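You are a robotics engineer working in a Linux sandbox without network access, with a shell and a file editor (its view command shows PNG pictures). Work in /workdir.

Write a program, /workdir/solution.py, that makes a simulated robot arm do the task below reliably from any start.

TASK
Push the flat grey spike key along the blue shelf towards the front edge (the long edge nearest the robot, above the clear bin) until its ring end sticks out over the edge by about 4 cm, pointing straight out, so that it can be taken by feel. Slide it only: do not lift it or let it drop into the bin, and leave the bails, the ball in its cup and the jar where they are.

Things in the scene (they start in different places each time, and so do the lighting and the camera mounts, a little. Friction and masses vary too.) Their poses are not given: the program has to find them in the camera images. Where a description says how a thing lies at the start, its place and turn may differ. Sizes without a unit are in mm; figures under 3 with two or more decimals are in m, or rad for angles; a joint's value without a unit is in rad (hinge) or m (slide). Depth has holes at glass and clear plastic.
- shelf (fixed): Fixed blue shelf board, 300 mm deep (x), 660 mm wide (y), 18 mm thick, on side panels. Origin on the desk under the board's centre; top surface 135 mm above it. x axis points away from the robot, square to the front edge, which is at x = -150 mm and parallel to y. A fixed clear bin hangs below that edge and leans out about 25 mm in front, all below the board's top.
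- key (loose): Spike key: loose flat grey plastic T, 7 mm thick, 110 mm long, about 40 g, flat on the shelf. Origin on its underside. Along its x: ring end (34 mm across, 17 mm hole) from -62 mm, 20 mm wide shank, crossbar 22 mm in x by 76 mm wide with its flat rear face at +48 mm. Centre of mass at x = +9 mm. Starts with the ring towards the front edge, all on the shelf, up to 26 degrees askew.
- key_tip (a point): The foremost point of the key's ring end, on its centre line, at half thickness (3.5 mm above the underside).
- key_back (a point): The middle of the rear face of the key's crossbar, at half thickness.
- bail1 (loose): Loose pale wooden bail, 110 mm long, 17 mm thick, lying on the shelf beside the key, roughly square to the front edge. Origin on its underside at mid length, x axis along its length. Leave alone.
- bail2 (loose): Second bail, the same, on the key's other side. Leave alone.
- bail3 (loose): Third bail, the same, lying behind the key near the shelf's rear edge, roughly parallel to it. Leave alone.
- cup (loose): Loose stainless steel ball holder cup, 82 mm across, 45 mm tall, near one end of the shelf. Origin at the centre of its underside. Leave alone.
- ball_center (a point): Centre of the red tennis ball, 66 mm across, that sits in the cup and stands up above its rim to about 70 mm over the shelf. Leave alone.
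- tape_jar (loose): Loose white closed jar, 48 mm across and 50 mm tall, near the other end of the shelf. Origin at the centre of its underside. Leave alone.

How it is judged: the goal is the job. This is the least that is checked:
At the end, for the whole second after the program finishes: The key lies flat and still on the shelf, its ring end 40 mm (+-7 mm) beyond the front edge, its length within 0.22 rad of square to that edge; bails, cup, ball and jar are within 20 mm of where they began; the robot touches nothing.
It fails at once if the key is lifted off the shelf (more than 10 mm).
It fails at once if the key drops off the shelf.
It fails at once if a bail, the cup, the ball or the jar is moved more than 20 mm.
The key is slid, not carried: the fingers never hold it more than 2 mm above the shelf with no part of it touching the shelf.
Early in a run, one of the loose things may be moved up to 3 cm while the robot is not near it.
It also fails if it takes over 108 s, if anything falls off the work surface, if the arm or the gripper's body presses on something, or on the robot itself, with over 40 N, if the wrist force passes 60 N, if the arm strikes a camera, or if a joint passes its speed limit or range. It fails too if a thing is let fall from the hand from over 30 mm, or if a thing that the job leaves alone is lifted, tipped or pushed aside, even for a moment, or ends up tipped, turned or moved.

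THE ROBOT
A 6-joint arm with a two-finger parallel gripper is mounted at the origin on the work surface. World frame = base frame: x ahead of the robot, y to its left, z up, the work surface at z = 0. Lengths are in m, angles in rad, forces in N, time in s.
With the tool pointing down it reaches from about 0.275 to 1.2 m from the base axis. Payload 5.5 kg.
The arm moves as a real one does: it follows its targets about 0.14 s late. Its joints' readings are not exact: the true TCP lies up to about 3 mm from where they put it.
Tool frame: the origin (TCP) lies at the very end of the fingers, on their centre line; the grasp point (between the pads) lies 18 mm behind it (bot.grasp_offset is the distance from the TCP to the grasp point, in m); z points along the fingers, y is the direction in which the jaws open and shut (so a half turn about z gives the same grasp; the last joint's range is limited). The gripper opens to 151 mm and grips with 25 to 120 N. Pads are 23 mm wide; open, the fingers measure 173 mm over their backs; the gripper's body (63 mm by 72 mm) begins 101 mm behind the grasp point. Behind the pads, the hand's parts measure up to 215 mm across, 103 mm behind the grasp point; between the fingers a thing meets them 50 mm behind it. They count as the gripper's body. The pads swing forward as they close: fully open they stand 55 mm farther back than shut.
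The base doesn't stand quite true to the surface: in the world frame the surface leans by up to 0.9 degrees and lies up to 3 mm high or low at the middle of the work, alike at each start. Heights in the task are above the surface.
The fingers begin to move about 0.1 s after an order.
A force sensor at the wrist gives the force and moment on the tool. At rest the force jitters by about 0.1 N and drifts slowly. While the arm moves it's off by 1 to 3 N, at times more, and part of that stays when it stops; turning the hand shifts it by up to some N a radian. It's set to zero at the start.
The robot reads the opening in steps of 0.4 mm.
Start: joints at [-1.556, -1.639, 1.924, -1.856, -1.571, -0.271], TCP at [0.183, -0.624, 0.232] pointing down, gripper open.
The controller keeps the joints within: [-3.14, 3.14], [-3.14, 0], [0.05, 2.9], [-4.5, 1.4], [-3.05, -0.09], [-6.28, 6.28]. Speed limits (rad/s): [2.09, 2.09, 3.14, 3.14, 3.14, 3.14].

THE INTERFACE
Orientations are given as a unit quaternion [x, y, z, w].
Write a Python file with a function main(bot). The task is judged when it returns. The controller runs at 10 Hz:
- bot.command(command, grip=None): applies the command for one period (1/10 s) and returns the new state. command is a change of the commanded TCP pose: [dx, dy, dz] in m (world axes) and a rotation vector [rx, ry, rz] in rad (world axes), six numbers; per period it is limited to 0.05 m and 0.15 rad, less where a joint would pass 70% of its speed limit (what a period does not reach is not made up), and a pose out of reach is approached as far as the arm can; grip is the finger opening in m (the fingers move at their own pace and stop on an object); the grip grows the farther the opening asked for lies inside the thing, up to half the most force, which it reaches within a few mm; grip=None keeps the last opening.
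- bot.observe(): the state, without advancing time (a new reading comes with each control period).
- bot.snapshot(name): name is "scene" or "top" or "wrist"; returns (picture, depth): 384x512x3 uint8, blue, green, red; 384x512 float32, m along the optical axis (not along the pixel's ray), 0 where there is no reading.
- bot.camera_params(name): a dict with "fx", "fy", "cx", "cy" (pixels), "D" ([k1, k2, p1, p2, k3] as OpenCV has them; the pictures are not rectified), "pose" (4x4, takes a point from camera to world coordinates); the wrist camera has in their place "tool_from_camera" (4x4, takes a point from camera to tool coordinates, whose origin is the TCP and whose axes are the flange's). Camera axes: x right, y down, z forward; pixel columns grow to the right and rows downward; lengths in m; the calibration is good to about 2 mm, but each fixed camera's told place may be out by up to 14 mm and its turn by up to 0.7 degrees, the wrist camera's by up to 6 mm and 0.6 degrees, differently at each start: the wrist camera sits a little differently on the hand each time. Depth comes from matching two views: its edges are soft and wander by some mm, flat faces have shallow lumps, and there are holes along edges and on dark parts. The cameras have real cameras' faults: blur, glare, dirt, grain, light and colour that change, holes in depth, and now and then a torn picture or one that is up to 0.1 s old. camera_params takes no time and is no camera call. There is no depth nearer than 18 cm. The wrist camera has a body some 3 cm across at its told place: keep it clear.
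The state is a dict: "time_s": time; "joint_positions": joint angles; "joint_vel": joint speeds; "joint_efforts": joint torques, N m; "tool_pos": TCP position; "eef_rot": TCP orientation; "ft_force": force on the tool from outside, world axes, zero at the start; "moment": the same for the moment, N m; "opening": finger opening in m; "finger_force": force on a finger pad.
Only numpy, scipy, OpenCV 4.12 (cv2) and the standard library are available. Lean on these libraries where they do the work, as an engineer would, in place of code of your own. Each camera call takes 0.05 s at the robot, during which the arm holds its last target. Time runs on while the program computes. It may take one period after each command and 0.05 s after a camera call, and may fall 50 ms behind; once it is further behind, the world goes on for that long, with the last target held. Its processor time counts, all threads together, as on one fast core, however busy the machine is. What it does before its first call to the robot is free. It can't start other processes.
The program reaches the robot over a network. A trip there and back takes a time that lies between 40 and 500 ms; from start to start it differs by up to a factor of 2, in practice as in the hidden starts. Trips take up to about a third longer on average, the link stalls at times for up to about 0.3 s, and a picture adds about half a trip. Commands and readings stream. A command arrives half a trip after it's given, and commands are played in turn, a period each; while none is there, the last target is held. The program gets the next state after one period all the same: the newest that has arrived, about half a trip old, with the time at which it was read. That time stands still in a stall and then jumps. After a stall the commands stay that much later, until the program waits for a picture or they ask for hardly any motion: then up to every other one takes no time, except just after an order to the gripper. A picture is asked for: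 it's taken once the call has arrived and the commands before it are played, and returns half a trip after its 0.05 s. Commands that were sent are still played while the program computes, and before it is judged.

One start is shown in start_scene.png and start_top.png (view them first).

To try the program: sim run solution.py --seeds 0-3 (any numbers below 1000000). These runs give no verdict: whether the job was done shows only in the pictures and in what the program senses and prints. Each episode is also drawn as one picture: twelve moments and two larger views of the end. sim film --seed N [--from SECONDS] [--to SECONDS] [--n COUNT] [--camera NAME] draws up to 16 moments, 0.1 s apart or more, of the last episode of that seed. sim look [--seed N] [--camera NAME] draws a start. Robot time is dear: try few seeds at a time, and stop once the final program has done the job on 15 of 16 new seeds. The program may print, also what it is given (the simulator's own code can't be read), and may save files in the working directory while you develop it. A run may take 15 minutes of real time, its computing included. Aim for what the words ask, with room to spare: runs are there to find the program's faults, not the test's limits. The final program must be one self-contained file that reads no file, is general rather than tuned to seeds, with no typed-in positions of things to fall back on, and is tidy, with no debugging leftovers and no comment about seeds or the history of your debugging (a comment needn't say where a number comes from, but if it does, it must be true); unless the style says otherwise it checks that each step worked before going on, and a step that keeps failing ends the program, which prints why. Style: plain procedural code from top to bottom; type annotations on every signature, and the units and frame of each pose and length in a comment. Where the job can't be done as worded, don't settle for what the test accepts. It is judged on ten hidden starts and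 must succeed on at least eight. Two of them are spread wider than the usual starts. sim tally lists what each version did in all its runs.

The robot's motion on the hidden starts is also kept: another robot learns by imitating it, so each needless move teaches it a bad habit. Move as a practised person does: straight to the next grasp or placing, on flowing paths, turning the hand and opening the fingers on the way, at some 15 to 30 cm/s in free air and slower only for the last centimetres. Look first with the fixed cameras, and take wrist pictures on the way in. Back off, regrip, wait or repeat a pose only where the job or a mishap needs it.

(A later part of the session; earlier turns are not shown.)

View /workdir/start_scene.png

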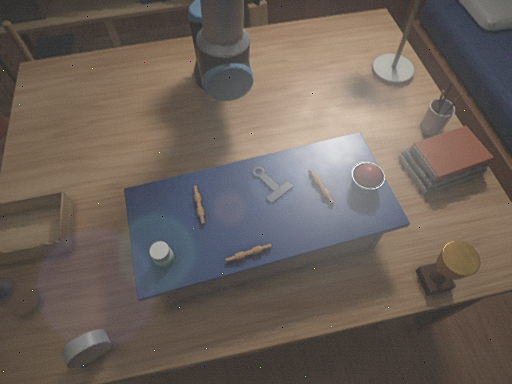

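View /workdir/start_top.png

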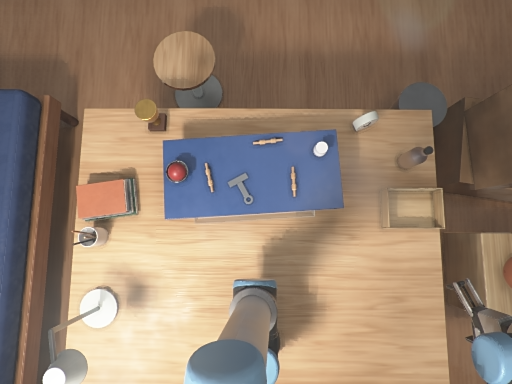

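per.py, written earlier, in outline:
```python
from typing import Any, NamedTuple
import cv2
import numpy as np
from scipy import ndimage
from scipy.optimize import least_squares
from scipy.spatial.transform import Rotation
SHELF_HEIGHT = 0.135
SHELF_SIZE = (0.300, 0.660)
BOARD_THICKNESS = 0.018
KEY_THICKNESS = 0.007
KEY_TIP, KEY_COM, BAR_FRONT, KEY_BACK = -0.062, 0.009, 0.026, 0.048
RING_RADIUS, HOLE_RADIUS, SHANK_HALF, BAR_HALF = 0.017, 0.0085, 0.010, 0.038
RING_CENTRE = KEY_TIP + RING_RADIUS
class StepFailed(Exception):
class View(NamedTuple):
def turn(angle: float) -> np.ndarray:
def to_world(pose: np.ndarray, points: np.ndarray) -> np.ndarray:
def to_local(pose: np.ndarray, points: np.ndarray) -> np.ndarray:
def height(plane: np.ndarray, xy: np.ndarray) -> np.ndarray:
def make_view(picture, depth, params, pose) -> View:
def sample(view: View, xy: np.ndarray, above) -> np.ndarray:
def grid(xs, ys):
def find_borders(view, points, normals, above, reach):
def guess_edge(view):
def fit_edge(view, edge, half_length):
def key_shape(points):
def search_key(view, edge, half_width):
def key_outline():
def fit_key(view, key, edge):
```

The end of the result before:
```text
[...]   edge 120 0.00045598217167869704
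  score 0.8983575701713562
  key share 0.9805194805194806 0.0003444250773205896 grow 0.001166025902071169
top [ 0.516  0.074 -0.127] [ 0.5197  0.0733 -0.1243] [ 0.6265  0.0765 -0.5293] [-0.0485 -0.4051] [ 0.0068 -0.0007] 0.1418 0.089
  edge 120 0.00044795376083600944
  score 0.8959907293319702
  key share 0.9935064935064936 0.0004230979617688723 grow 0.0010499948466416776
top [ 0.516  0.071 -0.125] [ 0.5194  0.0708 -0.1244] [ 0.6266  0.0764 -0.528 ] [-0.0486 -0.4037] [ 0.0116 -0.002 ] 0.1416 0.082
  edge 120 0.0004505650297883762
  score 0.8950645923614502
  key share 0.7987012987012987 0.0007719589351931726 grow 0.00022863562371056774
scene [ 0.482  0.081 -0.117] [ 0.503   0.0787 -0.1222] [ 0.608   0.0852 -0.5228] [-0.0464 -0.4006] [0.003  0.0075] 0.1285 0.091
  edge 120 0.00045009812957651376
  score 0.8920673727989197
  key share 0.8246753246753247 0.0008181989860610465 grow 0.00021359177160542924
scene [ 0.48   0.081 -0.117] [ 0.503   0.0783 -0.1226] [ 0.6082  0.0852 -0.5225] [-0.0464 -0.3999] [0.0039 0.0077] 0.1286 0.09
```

```bash
cd /workdir; cat > wrap.py <<'E'


import pickle as _pk, time as _tm
class _Bot:
    def __init__(s,b): s.b=b; s.log=[]; s.pics=[]; s.grasp_offset=b.grasp_offset
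    def command(s,c,grip=None):
        st=s.b.command(c,grip); s.log.append((np.array(c),grip,st)); return st
    def observe(s): return s.b.observe()
    def camera_params(s,n): return s.b.camera_params(n)
    def snapshot(s,n):
        r=s.b.snapshot(n); s.pics.append((n,r,s.b.camera_params(n),s.b.observe(),len(s.log))); return r
_main=main
def main(bot):
    b=_Bot(bot)
    try: _main(b)
    finally:
        b.snapshot('scene')
        f='/workdir/d/r%d.pkl'%(_tm.time()*10%1e7); print(f)
        _pk.dump((b.log,b.pics),open(f,'wb'))
E
cat > exp.py <<'E'

from scipy.interpolate import BPoly
PERIOD=0.1
def look(bot,name):
    pic,depth=bot.snapshot(name); p=bot.camera_params(name)
    if name=='wrist':
        st=bot.observe(); T=np.eye(4); T[:3,:3]=Rotation.from_quat(st['eef_rot']).as_matrix(); T[:3,3]=st['tool_pos']; pose=T@p['tool_from_camera']
    else: pose=p['pose']
    return make_view(pic,depth,p,pose)
def step(bot,hand,goal,grip=None):
    d=goal-hand; hand[:]=goal
    return bot.command([*d[:3],0,0,d[3]],grip)
def glide(bot,hand,pts,T,grip=None):
    c=BPoly(np.array([hand.copy(),*pts])[:,None],[0,1]); n=int(T*10)
    for t in np.arange(1,n+1)/n: step(bot,hand,c(t*t*(3-2*t)),grip)
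def main(bot):
    st=bot.observe(); R=Rotation.from_quat(st['eef_rot']).as_matrix()
    hand=np.array([*st['tool_pos'],np.arctan2(-R[1,0],-R[0,0])])
    v=look(bot,'top'); e=fit_edge(v,guess_edge(v),.3); key=fit_key(v,search_key(v,e,.3),e); print(key,e,placing(key,e),v.plane)
    g=np.array([*to_world(key,[.03,0]),.135+.12,key[2]])
    glide(bot,hand,[(hand+g)/2+[0,0,.04,0],g],4,.04)
    v=look(bot,'wrist'); print(bot.observe()['tool_pos']-hand[:3])
    e=np.array([*to_world(e,[0,to_local(e,key[:2])[1]]),e[2]])
    e=fit_edge(v,e,.15); key=fit_key(v,search_key(v,e,.12),e); print(key,e,placing(key,e),v.plane,height(v.plane,key[:2]))
    xy=to_world(key,[.048+.0115+.014,0]); g=np.array([*xy,height(v.plane,xy)+.008,key[2]])
    glide(bot,hand,[g+[0,0,.06,0],g],1.5)
    v=look(bot,'wrist');key=fit_key(v,key,e); print(key,v.plane,height(v.plane,key[:2]))
    f0=bot.observe()['ft_force']
    for i in range(80):
        st=step(bot,hand,hand-[0,0,.0003,0])
        if st['ft_force'][2]-f0[2]>4: break
    for i in range(8): st=step(bot,hand,hand.copy())
    look(bot,'wrist')
    for i in range(15): st=step(bot,hand,hand+[0,0,.0004,0])
E
cat per.py exp.py wrap.py > dev.py; sim run dev.py --seeds 0-1
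```

```text
seed 0: ran (16.91 s, 0.06 s of it while the program computed)
  peaks (forces smoothed over 0.04 s; joint_speed as a share of its limit): {'wrist_N': 41.28, 'joint_speed': 0.41}
  printed:
      edge 120 0.00044916498358399783
      score 0.8402098417282104
      key share 1.0 0.00040588463261566706 grow 0.00042375270393802035
    [0.52214003 0.05580491 0.0592801 ] [ 0.39833571  0.03354085 -0.15446626] (np.float64(-0.05831582170697537), np.float64(0.21374636508821093)) [-0.00240567 -0.001315    0.13785866]
    [-6.31638950e-05 -9.41749487e-05 -5.15166334e-06]
      edge 65 8.49580955098766e-05
      score 0.9159733057022095
      key share 0.9935064935064936 0.0004239412358266259 grow 0.00018714022547763654
    [0.5155744  0.05495061 0.04640437] [ 0.39812096  0.07511548 -0.15453027] (np.float64(-0.05840496094906236), np.float64(0.20093463563478764)) [ 0.00198505 -0.0177841   0.13691952] 0.13696571896857432
      key share 0.974025974025974 0.0004633994523974092 grow -5.80048439088495e-05
    [0.5146014  0.05333437 0.05589123] [ 0.00222734 -0.01779019  0.13426465] 0.1344620166061587
    /workdir/d/r2148989.pkl
seed 1: ran (17.18 s, 0.06 s of it while the program computed)
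  peaks (forces smoothed over 0.04 s; joint_speed as a share of its limit): {'wrist_N': 40.72, 'joint_speed': 0.44}
  printed:
      edge 120 0.0004958614610788773
      score 0.9071940183639526
      key share 0.9935064935064936 0.00034824569982874753 grow 0.0001912740186242809
    [0.58476921 0.15250323 0.05344768] [0.49295305 0.15259403 0.13497073] (np.float64(-0.029174815568912806), np.float64(-0.08152304758001505)) [0.00330437 0.00557385 0.12193756]
    [-4.71973531e-05 -6.21976340e-05 -1.33081916e-05]
      edge 120 3.6975153241951156e-05
      score 0.9339817762374878
      key share 0.974025974025974 0.0004092693460134805 grow -8.106948352218527e-05
    [0.59616528 0.13006675 0.038218  ] [0.50203548 0.14126822 0.12181167] (np.float64(-0.03028770411585609), np.float64(-0.08359367421367647)) [ 0.00380428 -0.01213942  0.13575362] 0.136442669373742
      key share 0.9675324675324676 0.0003228228419478103 grow -0.00022606082846101375
    [0.59489375 0.12769452 0.04776521] [ 0.00392092 -0.01218094  0.13286148] 0.13363856852871206
    /workdir/d/r2148993.pkl
seed 0 drawn, picture: /workdir/pics/film_6_0.png
seed 1 drawn, picture: /workdir/pics/film_6_1.png
2 run
```

```bash
cd /workdir; cat > w.py <<'E'
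import pickle,sys,cv2,numpy as np
np.set_printoptions(precision=4,suppress=True,linewidth=150)
rows=[]
for f in sys.argv[1:]:
    log,pics=pickle.load(open(f,'rb'))
    z=.232+np.cumsum([c[2] for c,_,_ in log])
    for i,(c,g,s) in enumerate(log):
        if i>=52: print(i,round(s['time_s'],2),round(z[i],4),s['tool_pos'],s['ft_force'].round(1),s['opening'],round(s['finger_force'],1))
    for p in pics: print(p[0],p[3]['time_s'],p[3]['tool_pos'],p[4])
    rows.append(np.hstack([p[1][0] for p in pics if p[0]=='wrist']))
cv2.imwrite('a.png',np.vstack(rows))
E
python3 w.py d/r*.pkl
```

View /workdir/a.png

View /workdir/pics/film_6_0.png

```text
52 6.42 0.1508 [0.5808 0.0582 0.1989] [ 3.4 -7.4 -0.5] 0.040018 0.0
53 6.53 0.1466 [0.584  0.0582 0.1871] [ 3.4 -7.8  0.2] 0.040018 0.0
54 6.63 0.145 [0.5861 0.0583 0.1767] [ 3.8 -7.2 -0. ] 0.040018 0.0
55 7.35 0.1447 [0.589  0.0584 0.1451] [ 4.  -6.9  0.2] 0.040018 0.0
56 7.46 0.1444 [0.589  0.0584 0.1451] [ 3.7 -7.2  0.2] 0.040018 0.0
57 7.55 0.1441 [0.589  0.0584 0.1451] [ 3.7 -7.2  0.2] 0.040018 0.0
58 7.65 0.1438 [0.589  0.0584 0.1451] [ 3.9 -7.4  0.2] 0.040018 0.0
59 7.76 0.1435 [0.589  0.0584 0.145 ] [ 3.9 -7.1 -0. ] 0.040018 0.0
60 7.86 0.1432 [0.589  0.0584 0.1447] [ 3.8 -7.3  0.1] 0.040018 0.0
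61 7.95 0.1429 [0.589  0.0584 0.1445] [ 3.9 -7.1  0. ] 0.040018 0.0
62 8.06 0.1426 [0.589  0.0584 0.1442] [ 4.  -7.2 -0.1] 0.040018 0.0
63 8.16 0.1423 [0.589  0.0584 0.1439] [ 3.9 -7.3  0.1] 0.040018 0.0
64 8.25 0.142 [0.589  0.0584 0.1436] [ 3.9 -7.4  0.3] 0.040018 0.0
65 8.36 0.1417 [0.589  0.0584 0.1433] [ 3.8 -7.5  0.1] 0.040018 0.0
66 8.46 0.1414 [0.589  0.0584 0.143 ] [ 3.9 -7.1  0.1] 0.040018 0.0
67 8.55 0.1411 [0.589  0.0584 0.1427] [ 3.7 -7.3 -0. ] 0.040018 0.0
68 8.65 0.1408 [0.589  0.0584 0.1424] [ 3.9 -7.6 -0.1] 0.040018 0.0
69 8.75 0.1405 [0.589  0.0584 0.1421] [ 3.8 -7.3 -0. ] 0.040018 0.0
70 8.85 0.1402 [0.589  0.0584 0.1418] [ 3.9 -7.2 -0.1] 0.040018 0.0
71 8.96 0.1399 [0.589  0.0584 0.1415] [ 4.1 -7.3  0.1] 0.040018 0.0
72 9.05 0.1396 [0.589  0.0584 0.1412] [ 3.7 -7.5 -0. ] 0.040018 0.0
73 9.15 0.1393 [0.589  0.0584 0.1409] [ 3.8 -7.4  0.1] 0.040018 0.0
74 9.26 0.139 [0.589  0.0584 0.1406] [ 3.6 -7.4  0.1] 0.040018 0.0
75 9.35 0.1387 [0.589  0.0584 0.1403] [ 4.  -7.4  0. ] 0.040018 0.0
76 9.45 0.1384 [0.589  0.0584 0.14  ] [ 3.8 -7.3  0. ] 0.040018 0.0
77 9.55 0.1381 [0.589  0.0584 0.1397] [ 3.8 -7.3  0.1] 0.040018 0.0
78 9.65 0.1378 [0.589  0.0584 0.1394] [ 3.8 -7.6  0.2] 0.040018 0.0
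79 9.75 0.1375 [0.589  0.0584 0.1391] [ 3.6 -7.6  0.1] 0.040018 0.0
80 9.86 0.1372 [0.589  0.0584 0.1388] [ 3.4 -7.4 -0. ] 0.040018 0.0
81 9.95 0.1369 [0.589  0.0584 0.1385] [ 3.8 -7.3  0.3] 0.040018 0.0
82 10.05 0.1366 [0.589  0.0584 0.1382] [ 3.7 -7.5 -0. ] 0.040018 0.0
83 10.15 0.1363 [0.589  0.0584 0.1379] [ 3.8 -7.3 -0. ] 0.040018 0.0
84 10.26 0.136 [0.589  0.0584 0.1376] [ 3.6 -7.2  0.1] 0.040018 0.0
85 10.35 0.1357 [0.589  0.0584 0.1373] [ 3.9 -7.5  0.1] 0.040018 0.0
86 10.45 0.1354 [0.589  0.0584 0.137 ] [ 3.8 -7.2 -0. ] 0.040018 0.0
87 10.55 0.1351 [0.589  0.0584 0.1367] [ 4.  -7.2  0.1] 0.040018 0.0
88 10.65 0.1348 [0.589  0.0584 0.1364] [ 4.  -7.3  0.3] 0.040018 0.0
89 10.74 0.1345 [0.589  0.0584 0.1361] [ 3.9 -7.5  0.2] 0.040018 0.0
90 10.85 0.1342 [0.589  0.0584 0.1358] [ 3.7 -7.3  0. ] 0.040018 0.0
91 10.96 0.1339 [0.589  0.0584 0.1355] [ 3.9 -7.3 -0.1] 0.040018 0.0
92 11.06 0.1336 [0.589  0.0584 0.1352] [ 4.  -7.6  0. ] 0.040018 0.0
93 11.15 0.1333 [0.589  0.0584 0.1349] [ 3.8 -7.3 -0.2] 0.040018 0.0
94 11.25 0.133 [0.589  0.0584 0.1346] [ 3.8 -7.4  0. ] 0.040018 0.0
95 11.36 0.1327 [0.589  0.0584 0.1343] [ 3.6 -7.3  0. ] 0.040018 0.0
96 11.45 0.1324 [0.589  0.0584 0.134 ] [ 3.6 -7.2 -0.1] 0.040018 0.0
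97 11.56 0.1321 [0.589  0.0584 0.1337] [ 3.7 -7.5  0.2] 0.040018 0.0
98 11.65 0.1318 [0.589  0.0584 0.1334] [ 3.8 -7.1  0.2] 0.040018 0.0
99 11.75 0.1315 [0.589  0.0584 0.1331] [ 3.9 -7.6  0.1] 0.040018 0.0
100 11.85 0.1312 [0.589  0.0583 0.133 ] [-0.4 -6.9  7.5] 0.040018 3.7
101 11.95 0.1312 [0.5891 0.0583 0.1329] [-3.8 -6.5 13. ] 0.040018 6.6
102 12.05 0.1312 [0.5891 0.0582 0.1329] [-7.6 -6.  19.1] 0.040018 9.6
103 12.15 0.1312 [0.5891 0.0582 0.1328] [-11.   -5.6  25. ] 0.040018 12.5
104 12.26 0.1312 [0.5892 0.0582 0.1327] [-14.8  -5.1  31.4] 0.040018 15.7
105 12.35 0.1312 [0.5892 0.0581 0.1327] [-16.9  -5.   34.5] 0.040018 17.3
106 12.46 0.1312 [0.5892 0.0581 0.1327] [-17.7  -4.8  35. ] 0.040018 17.6
107 12.55 0.1312 [0.5892 0.0581 0.1327] [-17.5  -5.   35.4] 0.040018 17.6
108 12.65 0.1312 [0.5892 0.0581 0.1327] [-17.5  -4.9  35.4] 0.040018 17.6
109 13.38 0.1316 [0.5892 0.0581 0.1327] [-17.4  -4.9  35.2] 0.040018 17.7
110 13.48 0.132 [0.5892 0.0581 0.1327] [-17.6  -4.7  35.2] 0.040018 17.7
111 13.57 0.1324 [0.5892 0.0581 0.1327] [-17.5  -5.   35.1] 0.040018 17.6
112 13.68 0.1328 [0.5892 0.0581 0.1327] [-17.6  -4.7  35.2] 0.040018 17.7
113 13.78 0.1332 [0.5892 0.0582 0.1327] [-15.3  -4.8  31.4] 0.040018 15.6
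114 13.88 0.1336 [0.5892 0.0582 0.1328] [-11.4  -5.4  24.7] 0.040018 12.3
115 13.97 0.134 [0.5891 0.0583 0.1329] [-6.9 -6.  17. ] 0.040018 8.4
116 14.07 0.1344 [0.5891 0.0583 0.133 ] [-1.9 -6.5  9.1] 0.040018 4.5
117 14.18 0.1348 [0.589  0.0583 0.1331] [ 2.2 -6.9  2. ] 0.040018 1.0
118 14.28 0.1352 [0.589  0.0584 0.1333] [ 3.7 -7.2 -0. ] 0.040018 0.0
119 14.38 0.1356 [0.589  0.0584 0.1336] [ 3.7 -7.3  0.2] 0.040018 0.0
120 14.47 0.136 [0.589  0.0584 0.134 ] [ 3.8 -7.3  0.1] 0.040018 0.0
121 14.57 0.1364 [0.589  0.0584 0.1344] [ 3.8 -7.3  0.2] 0.040018 0.0
122 14.68 0.1368 [0.589  0.0584 0.1348] [ 3.7 -7.2 -0.1] 0.040018 0.0
123 14.78 0.1372 [0.589  0.0584 0.1352] [ 4.  -7.3 -0. ] 0.040018 0.0
top 0.4333 [ 0.1832 -0.6237  0.232 ] 0
wrist 5.125 [0.552  0.0575 0.255 ] 40
wrist 7.25 [0.5889 0.0584 0.1451] 55
wrist 13.275 [0.5892 0.0581 0.1327] 109
scene 15.425 [0.589  0.0584 0.1372] 124
52 6.54 0.1505 [0.6548 0.1386 0.2039] [-5.4  1.7  0.1] 0.040018 0.0
53 6.65 0.1462 [0.6601 0.1366 0.1923] [-5.2  1.1  0. ] 0.040018 0.0
54 6.75 0.1447 [0.6639 0.1351 0.1815] [-4.8  1.4  0.1] 0.040018 0.0
55 7.56 0.1444 [0.6696 0.1329 0.1447] [-5.3  1.3  0. ] 0.040018 0.0
56 7.67 0.1441 [0.6696 0.1329 0.1447] [-5.4  1.3  0.1] 0.040018 0.0
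57 7.77 0.1438 [0.6696 0.1329 0.1447] [-5.5  1.5  0.1] 0.040018 0.0
58 7.86 0.1435 [0.6696 0.1329 0.1447] [-5.2  1.2 -0. ] 0.040018 0.0
59 7.96 0.1432 [0.6696 0.1329 0.1447] [-5.5  1.3 -0.2] 0.040018 0.0
60 8.07 0.1429 [0.6696 0.1329 0.1445] [-5.4  1.7 -0. ] 0.040018 0.0
61 8.16 0.1426 [0.6696 0.1329 0.1443] [-5.2  1.7 -0. ] 0.040018 0.0
62 8.27 0.1423 [0.6696 0.1329 0.1439] [-5.5  1.4 -0.2] 0.040018 0.0
63 8.37 0.142 [0.6696 0.1329 0.1436] [-5.7  1.4  0.3] 0.040018 0.0
64 8.46 0.1417 [0.6696 0.1329 0.1434] [-5.5  1.4  0.2] 0.040018 0.0
65 8.56 0.1414 [0.6696 0.1329 0.1431] [-5.5  1.2  0. ] 0.040018 0.0
66 8.67 0.1411 [0.6696 0.1329 0.1427] [-5.6  1.6  0.1] 0.040018 0.0
67 8.77 0.1408 [0.6696 0.1329 0.1424] [-5.2  1.2  0.2] 0.040018 0.0
68 8.87 0.1405 [0.6696 0.1329 0.1421] [-5.6  1.4  0.3] 0.040018 0.0
69 8.97 0.1402 [0.6696 0.1329 0.1418] [-5.4  1.4  0.2] 0.040018 0.0
70 9.07 0.1399 [0.6696 0.1329 0.1415] [-5.6  1.6  0.1] 0.040018 0.0
71 9.16 0.1396 [0.6696 0.1329 0.1413] [-5.3  1.4  0.2] 0.040018 0.0
72 9.26 0.1393 [0.6696 0.1329 0.141 ] [-5.4  1.5  0.3] 0.040018 0.0
73 9.37 0.139 [0.6696 0.1329 0.1407] [-5.2  1.4  0.2] 0.040018 0.0
74 9.47 0.1387 [0.6696 0.1329 0.1404] [-5.3  1.5  0.1] 0.040018 0.0
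75 9.56 0.1384 [0.6696 0.1329 0.1401] [-5.1  1.5  0.3] 0.040018 0.0
76 9.67 0.1381 [0.6696 0.1329 0.1398] [-5.3  1.6  0. ] 0.040018 0.0
77 9.77 0.1378 [0.6696 0.1329 0.1395] [-5.2  1.5  0.3] 0.040018 0.0
78 9.86 0.1375 [0.6696 0.1329 0.1392] [-5.5  1.6  0.2] 0.040018 0.0
79 9.96 0.1372 [0.6696 0.1329 0.1389] [-5.5  1.4  0.3] 0.040018 0.0
80 10.06 0.1369 [0.6696 0.1329 0.1386] [-5.4  1.5  0.1] 0.040018 0.0
81 10.16 0.1366 [0.6696 0.1329 0.1383] [-5.4  1.2  0.1] 0.040018 0.0
82 10.26 0.1363 [0.6696 0.1329 0.138 ] [-5.3  1.6 -0. ] 0.040018 0.0
83 10.36 0.136 [0.6696 0.1329 0.1377] [-5.4  1.5  0. ] 0.040018 0.0
84 10.46 0.1357 [0.6696 0.1329 0.1374] [-5.4  1.6  0. ] 0.040018 0.0
85 10.57 0.1354 [0.6696 0.1329 0.1371] [-5.3  1.5 -0.1] 0.040018 0.0
86 10.66 0.1351 [0.6696 0.1329 0.1368] [-5.4  1.6  0.3] 0.040018 0.0
87 10.75 0.1348 [0.6696 0.1329 0.1365] [-5.2  1.6  0.1] 0.040018 0.0
88 10.86 0.1345 [0.6696 0.1329 0.1362] [-5.2  1.6  0.1] 0.040018 0.0
89 10.97 0.1342 [0.6696 0.1329 0.1359] [-5.3  1.5  0.1] 0.040018 0.0
90 11.06 0.1339 [0.6696 0.1329 0.1356] [-5.4  1.4  0. ] 0.040018 0.0
91 11.16 0.1336 [0.6696 0.1329 0.1353] [-5.2  1.6 -0.3] 0.040018 0.0
92 11.25 0.1333 [0.6696 0.1329 0.135 ] [-5.2  1.5  0.1] 0.040018 0.0
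93 11.36 0.133 [0.6696 0.1329 0.1347] [-5.2  1.5  0.2] 0.040018 0.0
94 11.47 0.1327 [0.6696 0.1329 0.1344] [-4.9  1.4 -0.1] 0.040018 0.0
95 11.56 0.1324 [0.6696 0.1329 0.1341] [-5.1  1.4  0. ] 0.040018 0.0
96 11.66 0.1321 [0.6696 0.1329 0.1338] [-5.2  1.3  0.2] 0.040018 0.0
97 11.76 0.1318 [0.6696 0.1329 0.1335] [-5.1  1.5  0.1] 0.040018 0.0
98 11.86 0.1315 [0.6696 0.1329 0.1332] [-6.7  1.4  3. ] 0.040018 1.4
99 11.96 0.1312 [0.6697 0.1328 0.1331] [-10.    1.4   8.3] 0.040018 4.1
100 12.07 0.1312 [0.6697 0.1328 0.1331] [-13.3   1.   13.7] 0.040018 6.9
101 12.17 0.1312 [0.6697 0.1328 0.133 ] [-16.6   1.2  18.8] 0.040018 9.4
102 12.27 0.1312 [0.6698 0.1328 0.133 ] [-19.6   1.3  23.7] 0.040018 12.0
103 12.37 0.1312 [0.6698 0.1328 0.1329] [-22.8   1.3  28.9] 0.040018 14.5
104 12.46 0.1312 [0.6698 0.1327 0.1329] [-25.6   1.1  33.4] 0.040018 16.7
105 12.56 0.1312 [0.6698 0.1327 0.1329] [-26.2   1.2  34.5] 0.040018 17.3
106 12.67 0.1312 [0.6698 0.1327 0.1329] [-26.5   1.2  34.7] 0.040018 17.4
107 12.77 0.1312 [0.6698 0.1327 0.1329] [-26.6   1.1  34.9] 0.040018 17.4
108 13.57 0.1316 [0.6698 0.1327 0.1329] [-26.5   1.1  34.8] 0.040018 17.4
109 13.67 0.132 [0.6698 0.1327 0.1329] [-26.4   1.2  34.9] 0.040018 17.4
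110 13.76 0.1324 [0.6698 0.1327 0.1329] [-26.7   1.2  35. ] 0.040018 17.4
111 13.86 0.1328 [0.6698 0.1327 0.1329] [-26.5   1.4  34.7] 0.040018 17.4
112 13.97 0.1332 [0.6698 0.1327 0.1329] [-26.2   1.1  33.5] 0.040018 16.9
113 14.07 0.1336 [0.6698 0.1328 0.1329] [-22.7   1.2  28.2] 0.040018 14.0
114 14.16 0.134 [0.6698 0.1328 0.133 ] [-18.9   1.4  22.1] 0.040018 10.9
115 14.27 0.1344 [0.6697 0.1328 0.1331] [-14.4   1.3  14.5] 0.040018 7.3
116 14.37 0.1348 [0.6697 0.1329 0.1332] [-10.3   1.4   7.7] 0.040018 3.9
117 14.46 0.1352 [0.6696 0.1329 0.1332] [-7.   1.5  2. ] 0.040018 1.1
118 14.56 0.1356 [0.6696 0.1329 0.1334] [-5.3  1.6 -0. ] 0.040018 0.0
119 14.67 0.136 [0.6696 0.1329 0.1338] [-5.2  1.4  0.1] 0.040018 0.0
120 14.76 0.1364 [0.6696 0.1329 0.1342] [-5.3  1.7 -0.1] 0.040018 0.0
121 14.87 0.1368 [0.6696 0.1329 0.1346] [-5.5  1.4 -0.1] 0.040018 0.0
122 14.96 0.1372 [0.6696 0.1329 0.135 ] [-5.3  1.5 -0.2] 0.040018 0.0
top 0.475 [ 0.1832 -0.6237  0.232 ] 0
wrist 5.25 [0.6147 0.154  0.255 ] 40
wrist 7.4667 [0.6696 0.1329 0.1447] 55
wrist 13.4583 [0.6698 0.1327 0.1329] 108
scene 15.6667 [0.6696 0.1329 0.1372] 123
```

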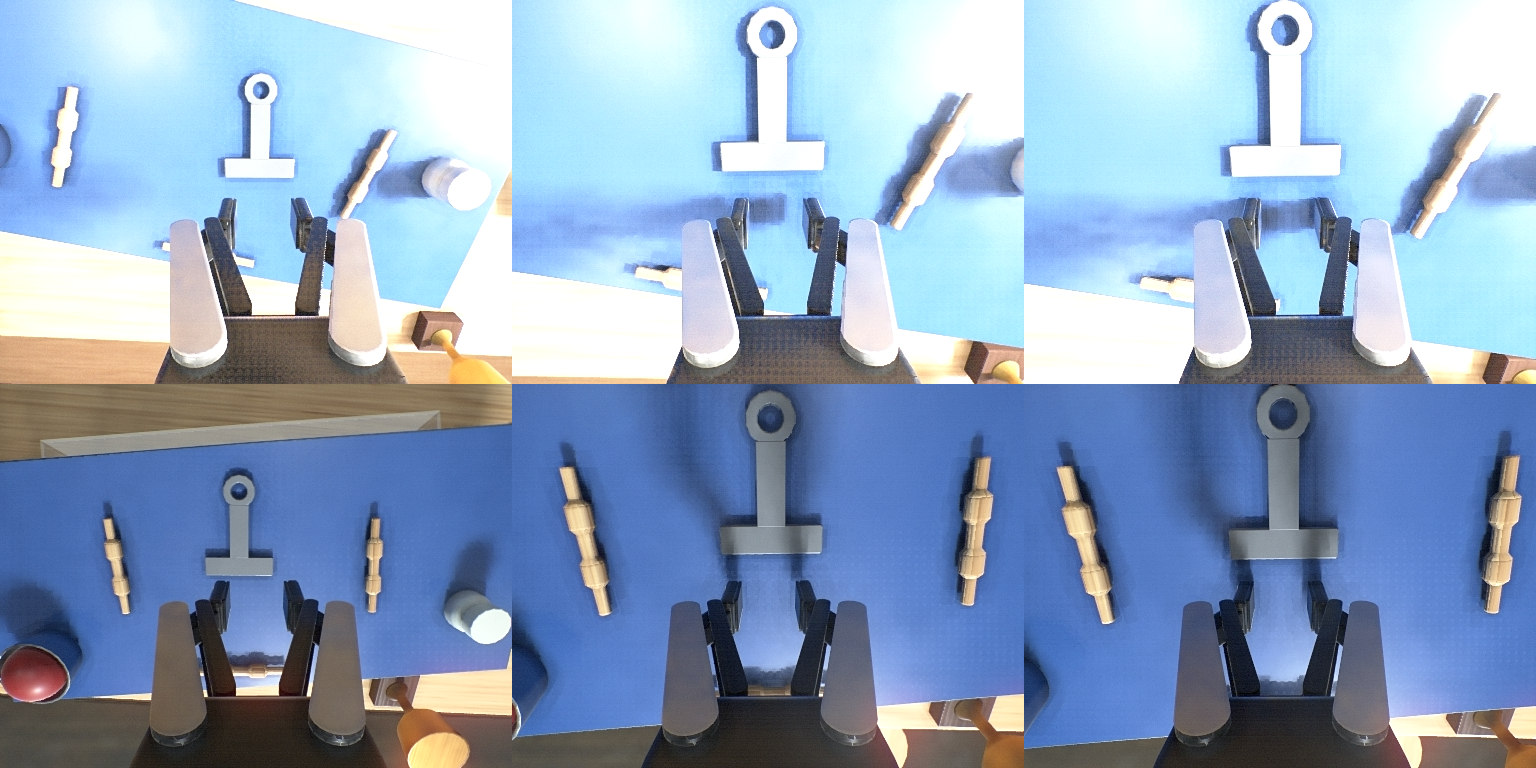

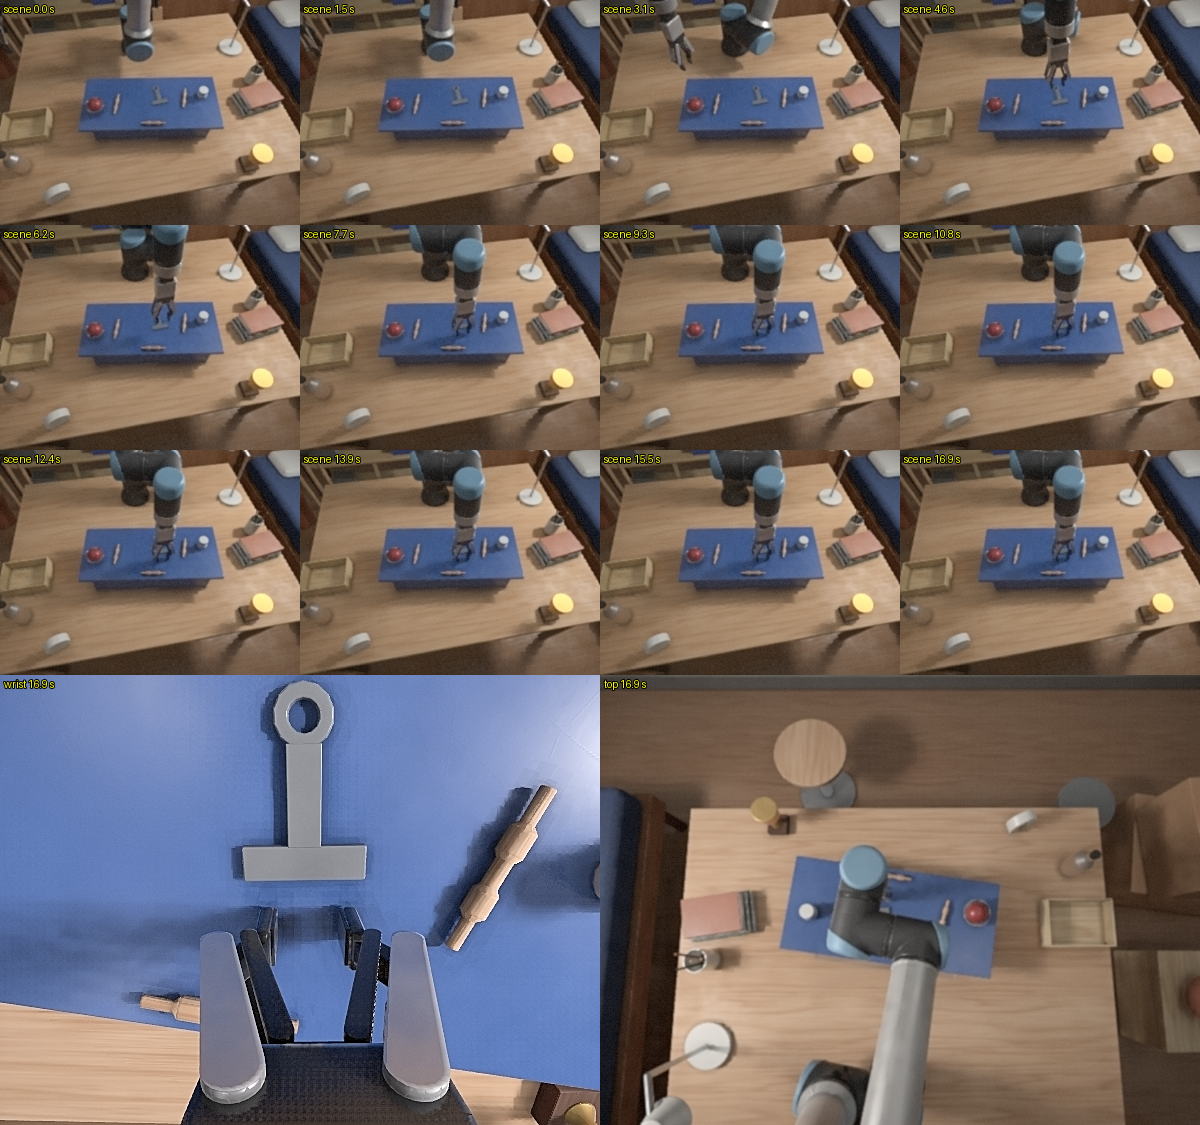

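```bash
cd /workdir; cat > w2.py <<'E'
import pickle,sys,cv2,numpy as np
from per import *
np.set_printoptions(precision=4,suppress=True,linewidth=250)
rows=[]
for f in sys.argv[1:]:
    log,pics=pickle.load(open(f,'rb')); r=[]
    for p in pics:
        if p[0]!='wrist': continue
        im,d=p[1]; st=p[3]
        T=np.eye(4); T[:3,:3]=Rotation.from_quat(st['eef_rot']).as_matrix(); T[:3,3]=st['tool_pos']
        v=make_view(im,d,p[2],T@p[2]['tool_from_camera']); print(v.plane,height(v.plane,st['tool_pos'][:2]),st['tool_pos'])
        c=cv2.applyColorMap(np.clip((d-.17)/.1*255,0,255).astype('u1'),cv2.COLORMAP_TURBO); c[d==0]=0
        r.append(cv2.resize(np.vstack([im[180:290,170:350],c[180:290,170:350]]),None,fx=3,fy=3,interpolation=0))
    rows.append(np.hstack(r))
    d=[p for p in pics if p[0]=='wrist'][0][1][1]
    print((d[194:240:2,210:240]*1000).astype(int))
cv2.imwrite('a.png',np.vstack(rows))
E
python3 w2.py d/r*.pkl
```

View /workdir/a.png

```text
[ 0.002  -0.0178  0.1369] 0.13699294684622487 [0.552  0.0575 0.255 ]
[ 0.0022 -0.0178  0.1343] 0.13453806484187453 [0.5889 0.0584 0.1451]
[ 0.0018 -0.0177  0.1374] 0.1374560608160869 [0.5892 0.0581 0.1327]
[[362 361 361 362 363 362 361 361 362 362 362 362 362 362 361 362 362 362 362 361 362 361 361 364 361 363 363 363 362 363]
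 [362 364 362 363 364 362 365 364 364 362 363 363 362 361 360 360 358 358 358 358 357 358 360 360 357 355 357 361 362 364]
 [364 365 364 364 363 363 362 364 364 365 361 358 345   0   0   0   0   0   0   0   0   0   0   0   0   0   0   0 360 364]
 [365 365 364 365 363 364 364 365 363 362 355   0   0 252 232 226 224 225 225 224 226 230 238   0   0 238   0   0 357 365]
 [366 365 365 365 366 364 365 366 364 360   0   0 245 227 220 220 222 221 222 220 222 224 225 225 227 229 253   0 352 365]
 [365 365 364 365 367 365 365 367 365 355   0 259 228 218 218 218 217 218 218 217 219 220 221 222 222 227 249   0 347 363]
 [367 367 366 365 366 366 366 367 358 321 262 226 216 215 214 216 214 213 215 216 216 217 220 219 219 222 244   0 343 363]
 [367 368 368 368 368 368 365 359   0   0   0 214 212 210 210 211 211 211 212 214 212 213 214 214 215 220 239   0 338 363]
 [369 369 368 369 367 369 365   0   0   0 213 207 205 208 207 207 208 207 208 210 209 210 211 212 212 217 235   0   0 363]
 [369 369 370 370 369 369 360 321   0 221 207 203 203 205 203 203 203 205 204 205 207 207 208 207 207 212 229   0 339 365]
 [363 360 359 361 361 361 351   0 249 212 202 201 201 202 202 201 203 202 203 204 204 204 204 203 204 210 227   0 342 368]
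 [  0   0   0   0   0   0   0   0 213 203 199 198 197 199 198 201 199 199 200 201 202 202 201 201 201 207 225   0 345 370]
 [192 191 192 192 190 192 193 192 192 194 196 197 196 196 197 197 197 197 197 198 198   0 199 200 201 205 224   0 343 369]
 [188 188 187 189 190 188 188 189 189 191 193 195 194 196 196 194 195 194 196 195 197 197 198 200 201 207 225   0 335 366]
 [185 185 185 185 185 185 184 185 187 187 190 193 194 194 195 194 195 194 195 196 196 197 199 200 202 209 225 261 327 366]
 [182 181 181 182 183 182 183 183 183 184 187 190 193 194 194 194 194 195 194 195 197 196 199 201 204 212 228   0   0 373]
 [180   0   0   0 180   0 180 180 182 182 183 186 191 194 195 194 194 195 195 197 196 199 200 202 204 216   0   0 370 375]
 [  0   0   0   0   0   0   0   0 180 180 180 182 186 191 194 196 195 195 195 198 197 200 201 202 207 223   0 363 376 376]
 [  0   0   0   0   0   0   0   0   0   0   0   0 180 188 192 194 195 196 196 197 198 200 201 203 205 223   0 367 377 378]
 [  0   0   0   0   0   0   0   0   0   0   0   0   0 182 188 193 194 195 198 197 198 201 202   0 205 218   0 361 378 378]
 [  0   0   0   0   0   0   0   0   0   0   0   0   0   0 181 189 193 196 197 198 199 199 200 203 205 220   0 351 377 379]
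 [  0   0   0   0   0   0   0   0   0   0   0   0   0   0   0 182 189 193 197 198 199 200 202 203 205 219   0 357 381 382]
 [  0   0   0   0   0   0   0   0   0   0   0   0   0   0   0   0 181 188 194 198 198 201 203 203 205 210   0 331 375 382]]
[ 0.0038 -0.0121  0.1358] 0.13622203524267493 [0.6147 0.154  0.255 ]
[ 0.0039 -0.0122  0.1329] 0.13386828624955824 [0.6696 0.1329 0.1447]
[ 0.0034 -0.0121  0.1361] 0.13678537271442812 [0.6698 0.1327 0.1329]
[[363 364 362 361 362 360 356 357 357 357 357 358 357 358 360 362 362 363 364 364 363 363 364 362 362 362 364 363 362 363]
 [365 364 365 360 346   0   0   0   0   0   0 267 270   0   0 338   0 334 333 338 356 363 363 363 365 365 364 365 364 364]
 [366 365 362 345   0   0 235 227 226 227 227 228 228 230 240 255 255 247 253   0 331 358 363 365 365 364 364 365 365 365]
 [366 365 355   0 252 228 223 221 221 224 221 222 223 224 226 226 226 229   0   0   0 358 365 365 365 367 364 364 366 365]
 [365 350   0   0 227   0 218 219 218 217 218 220 219 220 223 222 221 224   0   0   0 357 364 366 366 366 366 367 367 367]
 [346   0   0 223 215 215 215 215 215 217 215 215 215 217 220 219 218 221 231   0   0 354 365 367 368 367 366 367 368 367]
 [  0   0 228 215 212 213 211 213 212 213 213 213 214 215 214 215 216 218 225   0   0   0 363 368 369 368 367 368 368 368]
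 [  0 258 223 211 210 210 209 209 209 208 209 209 211   0 212 211 213 216 223 242   0   0 363 368 369 368 369 369 369 370]
 [  0 247 216 209 206 205 206 206 206 205 206 205 208 208 207 209 211 216 223 242   0   0 363 368 371 370 369 370 371 369]
 [  0 228 209 202 203 202 202 202 202 201 202 203 205 205 205 206 209 214 222 244   0   0   0 370 371 370 371 370 372 370]
 [239 209 201 199 198 198 198 197 197 198 200 200 201 201 201 203 208 213 225   0   0   0 369 370 372 371 372 371 372 373]
 [201 196 197 195 195 196 196 195 198 196 197 199 199 199 200 203 208 216 227 254   0 350 369 372 372 372 371 372 373 372]
 [191 193 192 194 196 195 194 194 195 196 195 198 199 200 201 205 210 216 231 260   0 356 370 371 373 373 374 373 375 373]
 [187 189 193 193 194 195 195 194 197 195 196 199 201 199 202 204 210 217 229 256 303 349 370 373 373 374 372 376 376 376]
 [185 187 191 195 194 195 195 195 194 196 196 197 201 201 200 202 209 218 228 250 296 347 371 373 376 374 375 376 374 375]
 [183 184 189 193 195 195 195 195 194 195 198 199 201 201 201 204 211 220 231 256 307 355 372 375 376 376 375 377 375 375]
 [180 181 184 190 192 195 195 195 195 196 197 199 200 202 202 205 211 222 242   0 338 367 373 377 375 376 377 378 379 377]
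 [  0 180 181 186   0   0 193 195 196 196 197 199 201 201 203 206 212 223 250   0 359 374 378 376 377 378 378 378 377 378]
 [  0   0   0 184 189   0 194 197 197 196 198 199 201 202 202 206 211 223 250 309 362 377 379 378 377 378 378 378 379 379]
 [  0   0   0 180   0 191 194 197 197 198 199 199 200 202 204 206 210 226 263 318 364 377 378 378 380 381 379 380 379 380]
 [  0   0   0   0 182 189 195 197 197 199 199 199 202 203 204 204 209 219 255 322 369 380 380 379 381 380 380 379 382 381]
 [  0   0   0   0   0 183 193 197 199 199 200 201 202 203 205 206 211 220 248   0 358 378 380 380 382 382 382 381 381 381]
 [  0   0   0   0   0   0   0 197 197 199 201 201 202 204 204 206 210   0   0   0 368 379 381 381 382 381 383 383 383 382]]
```

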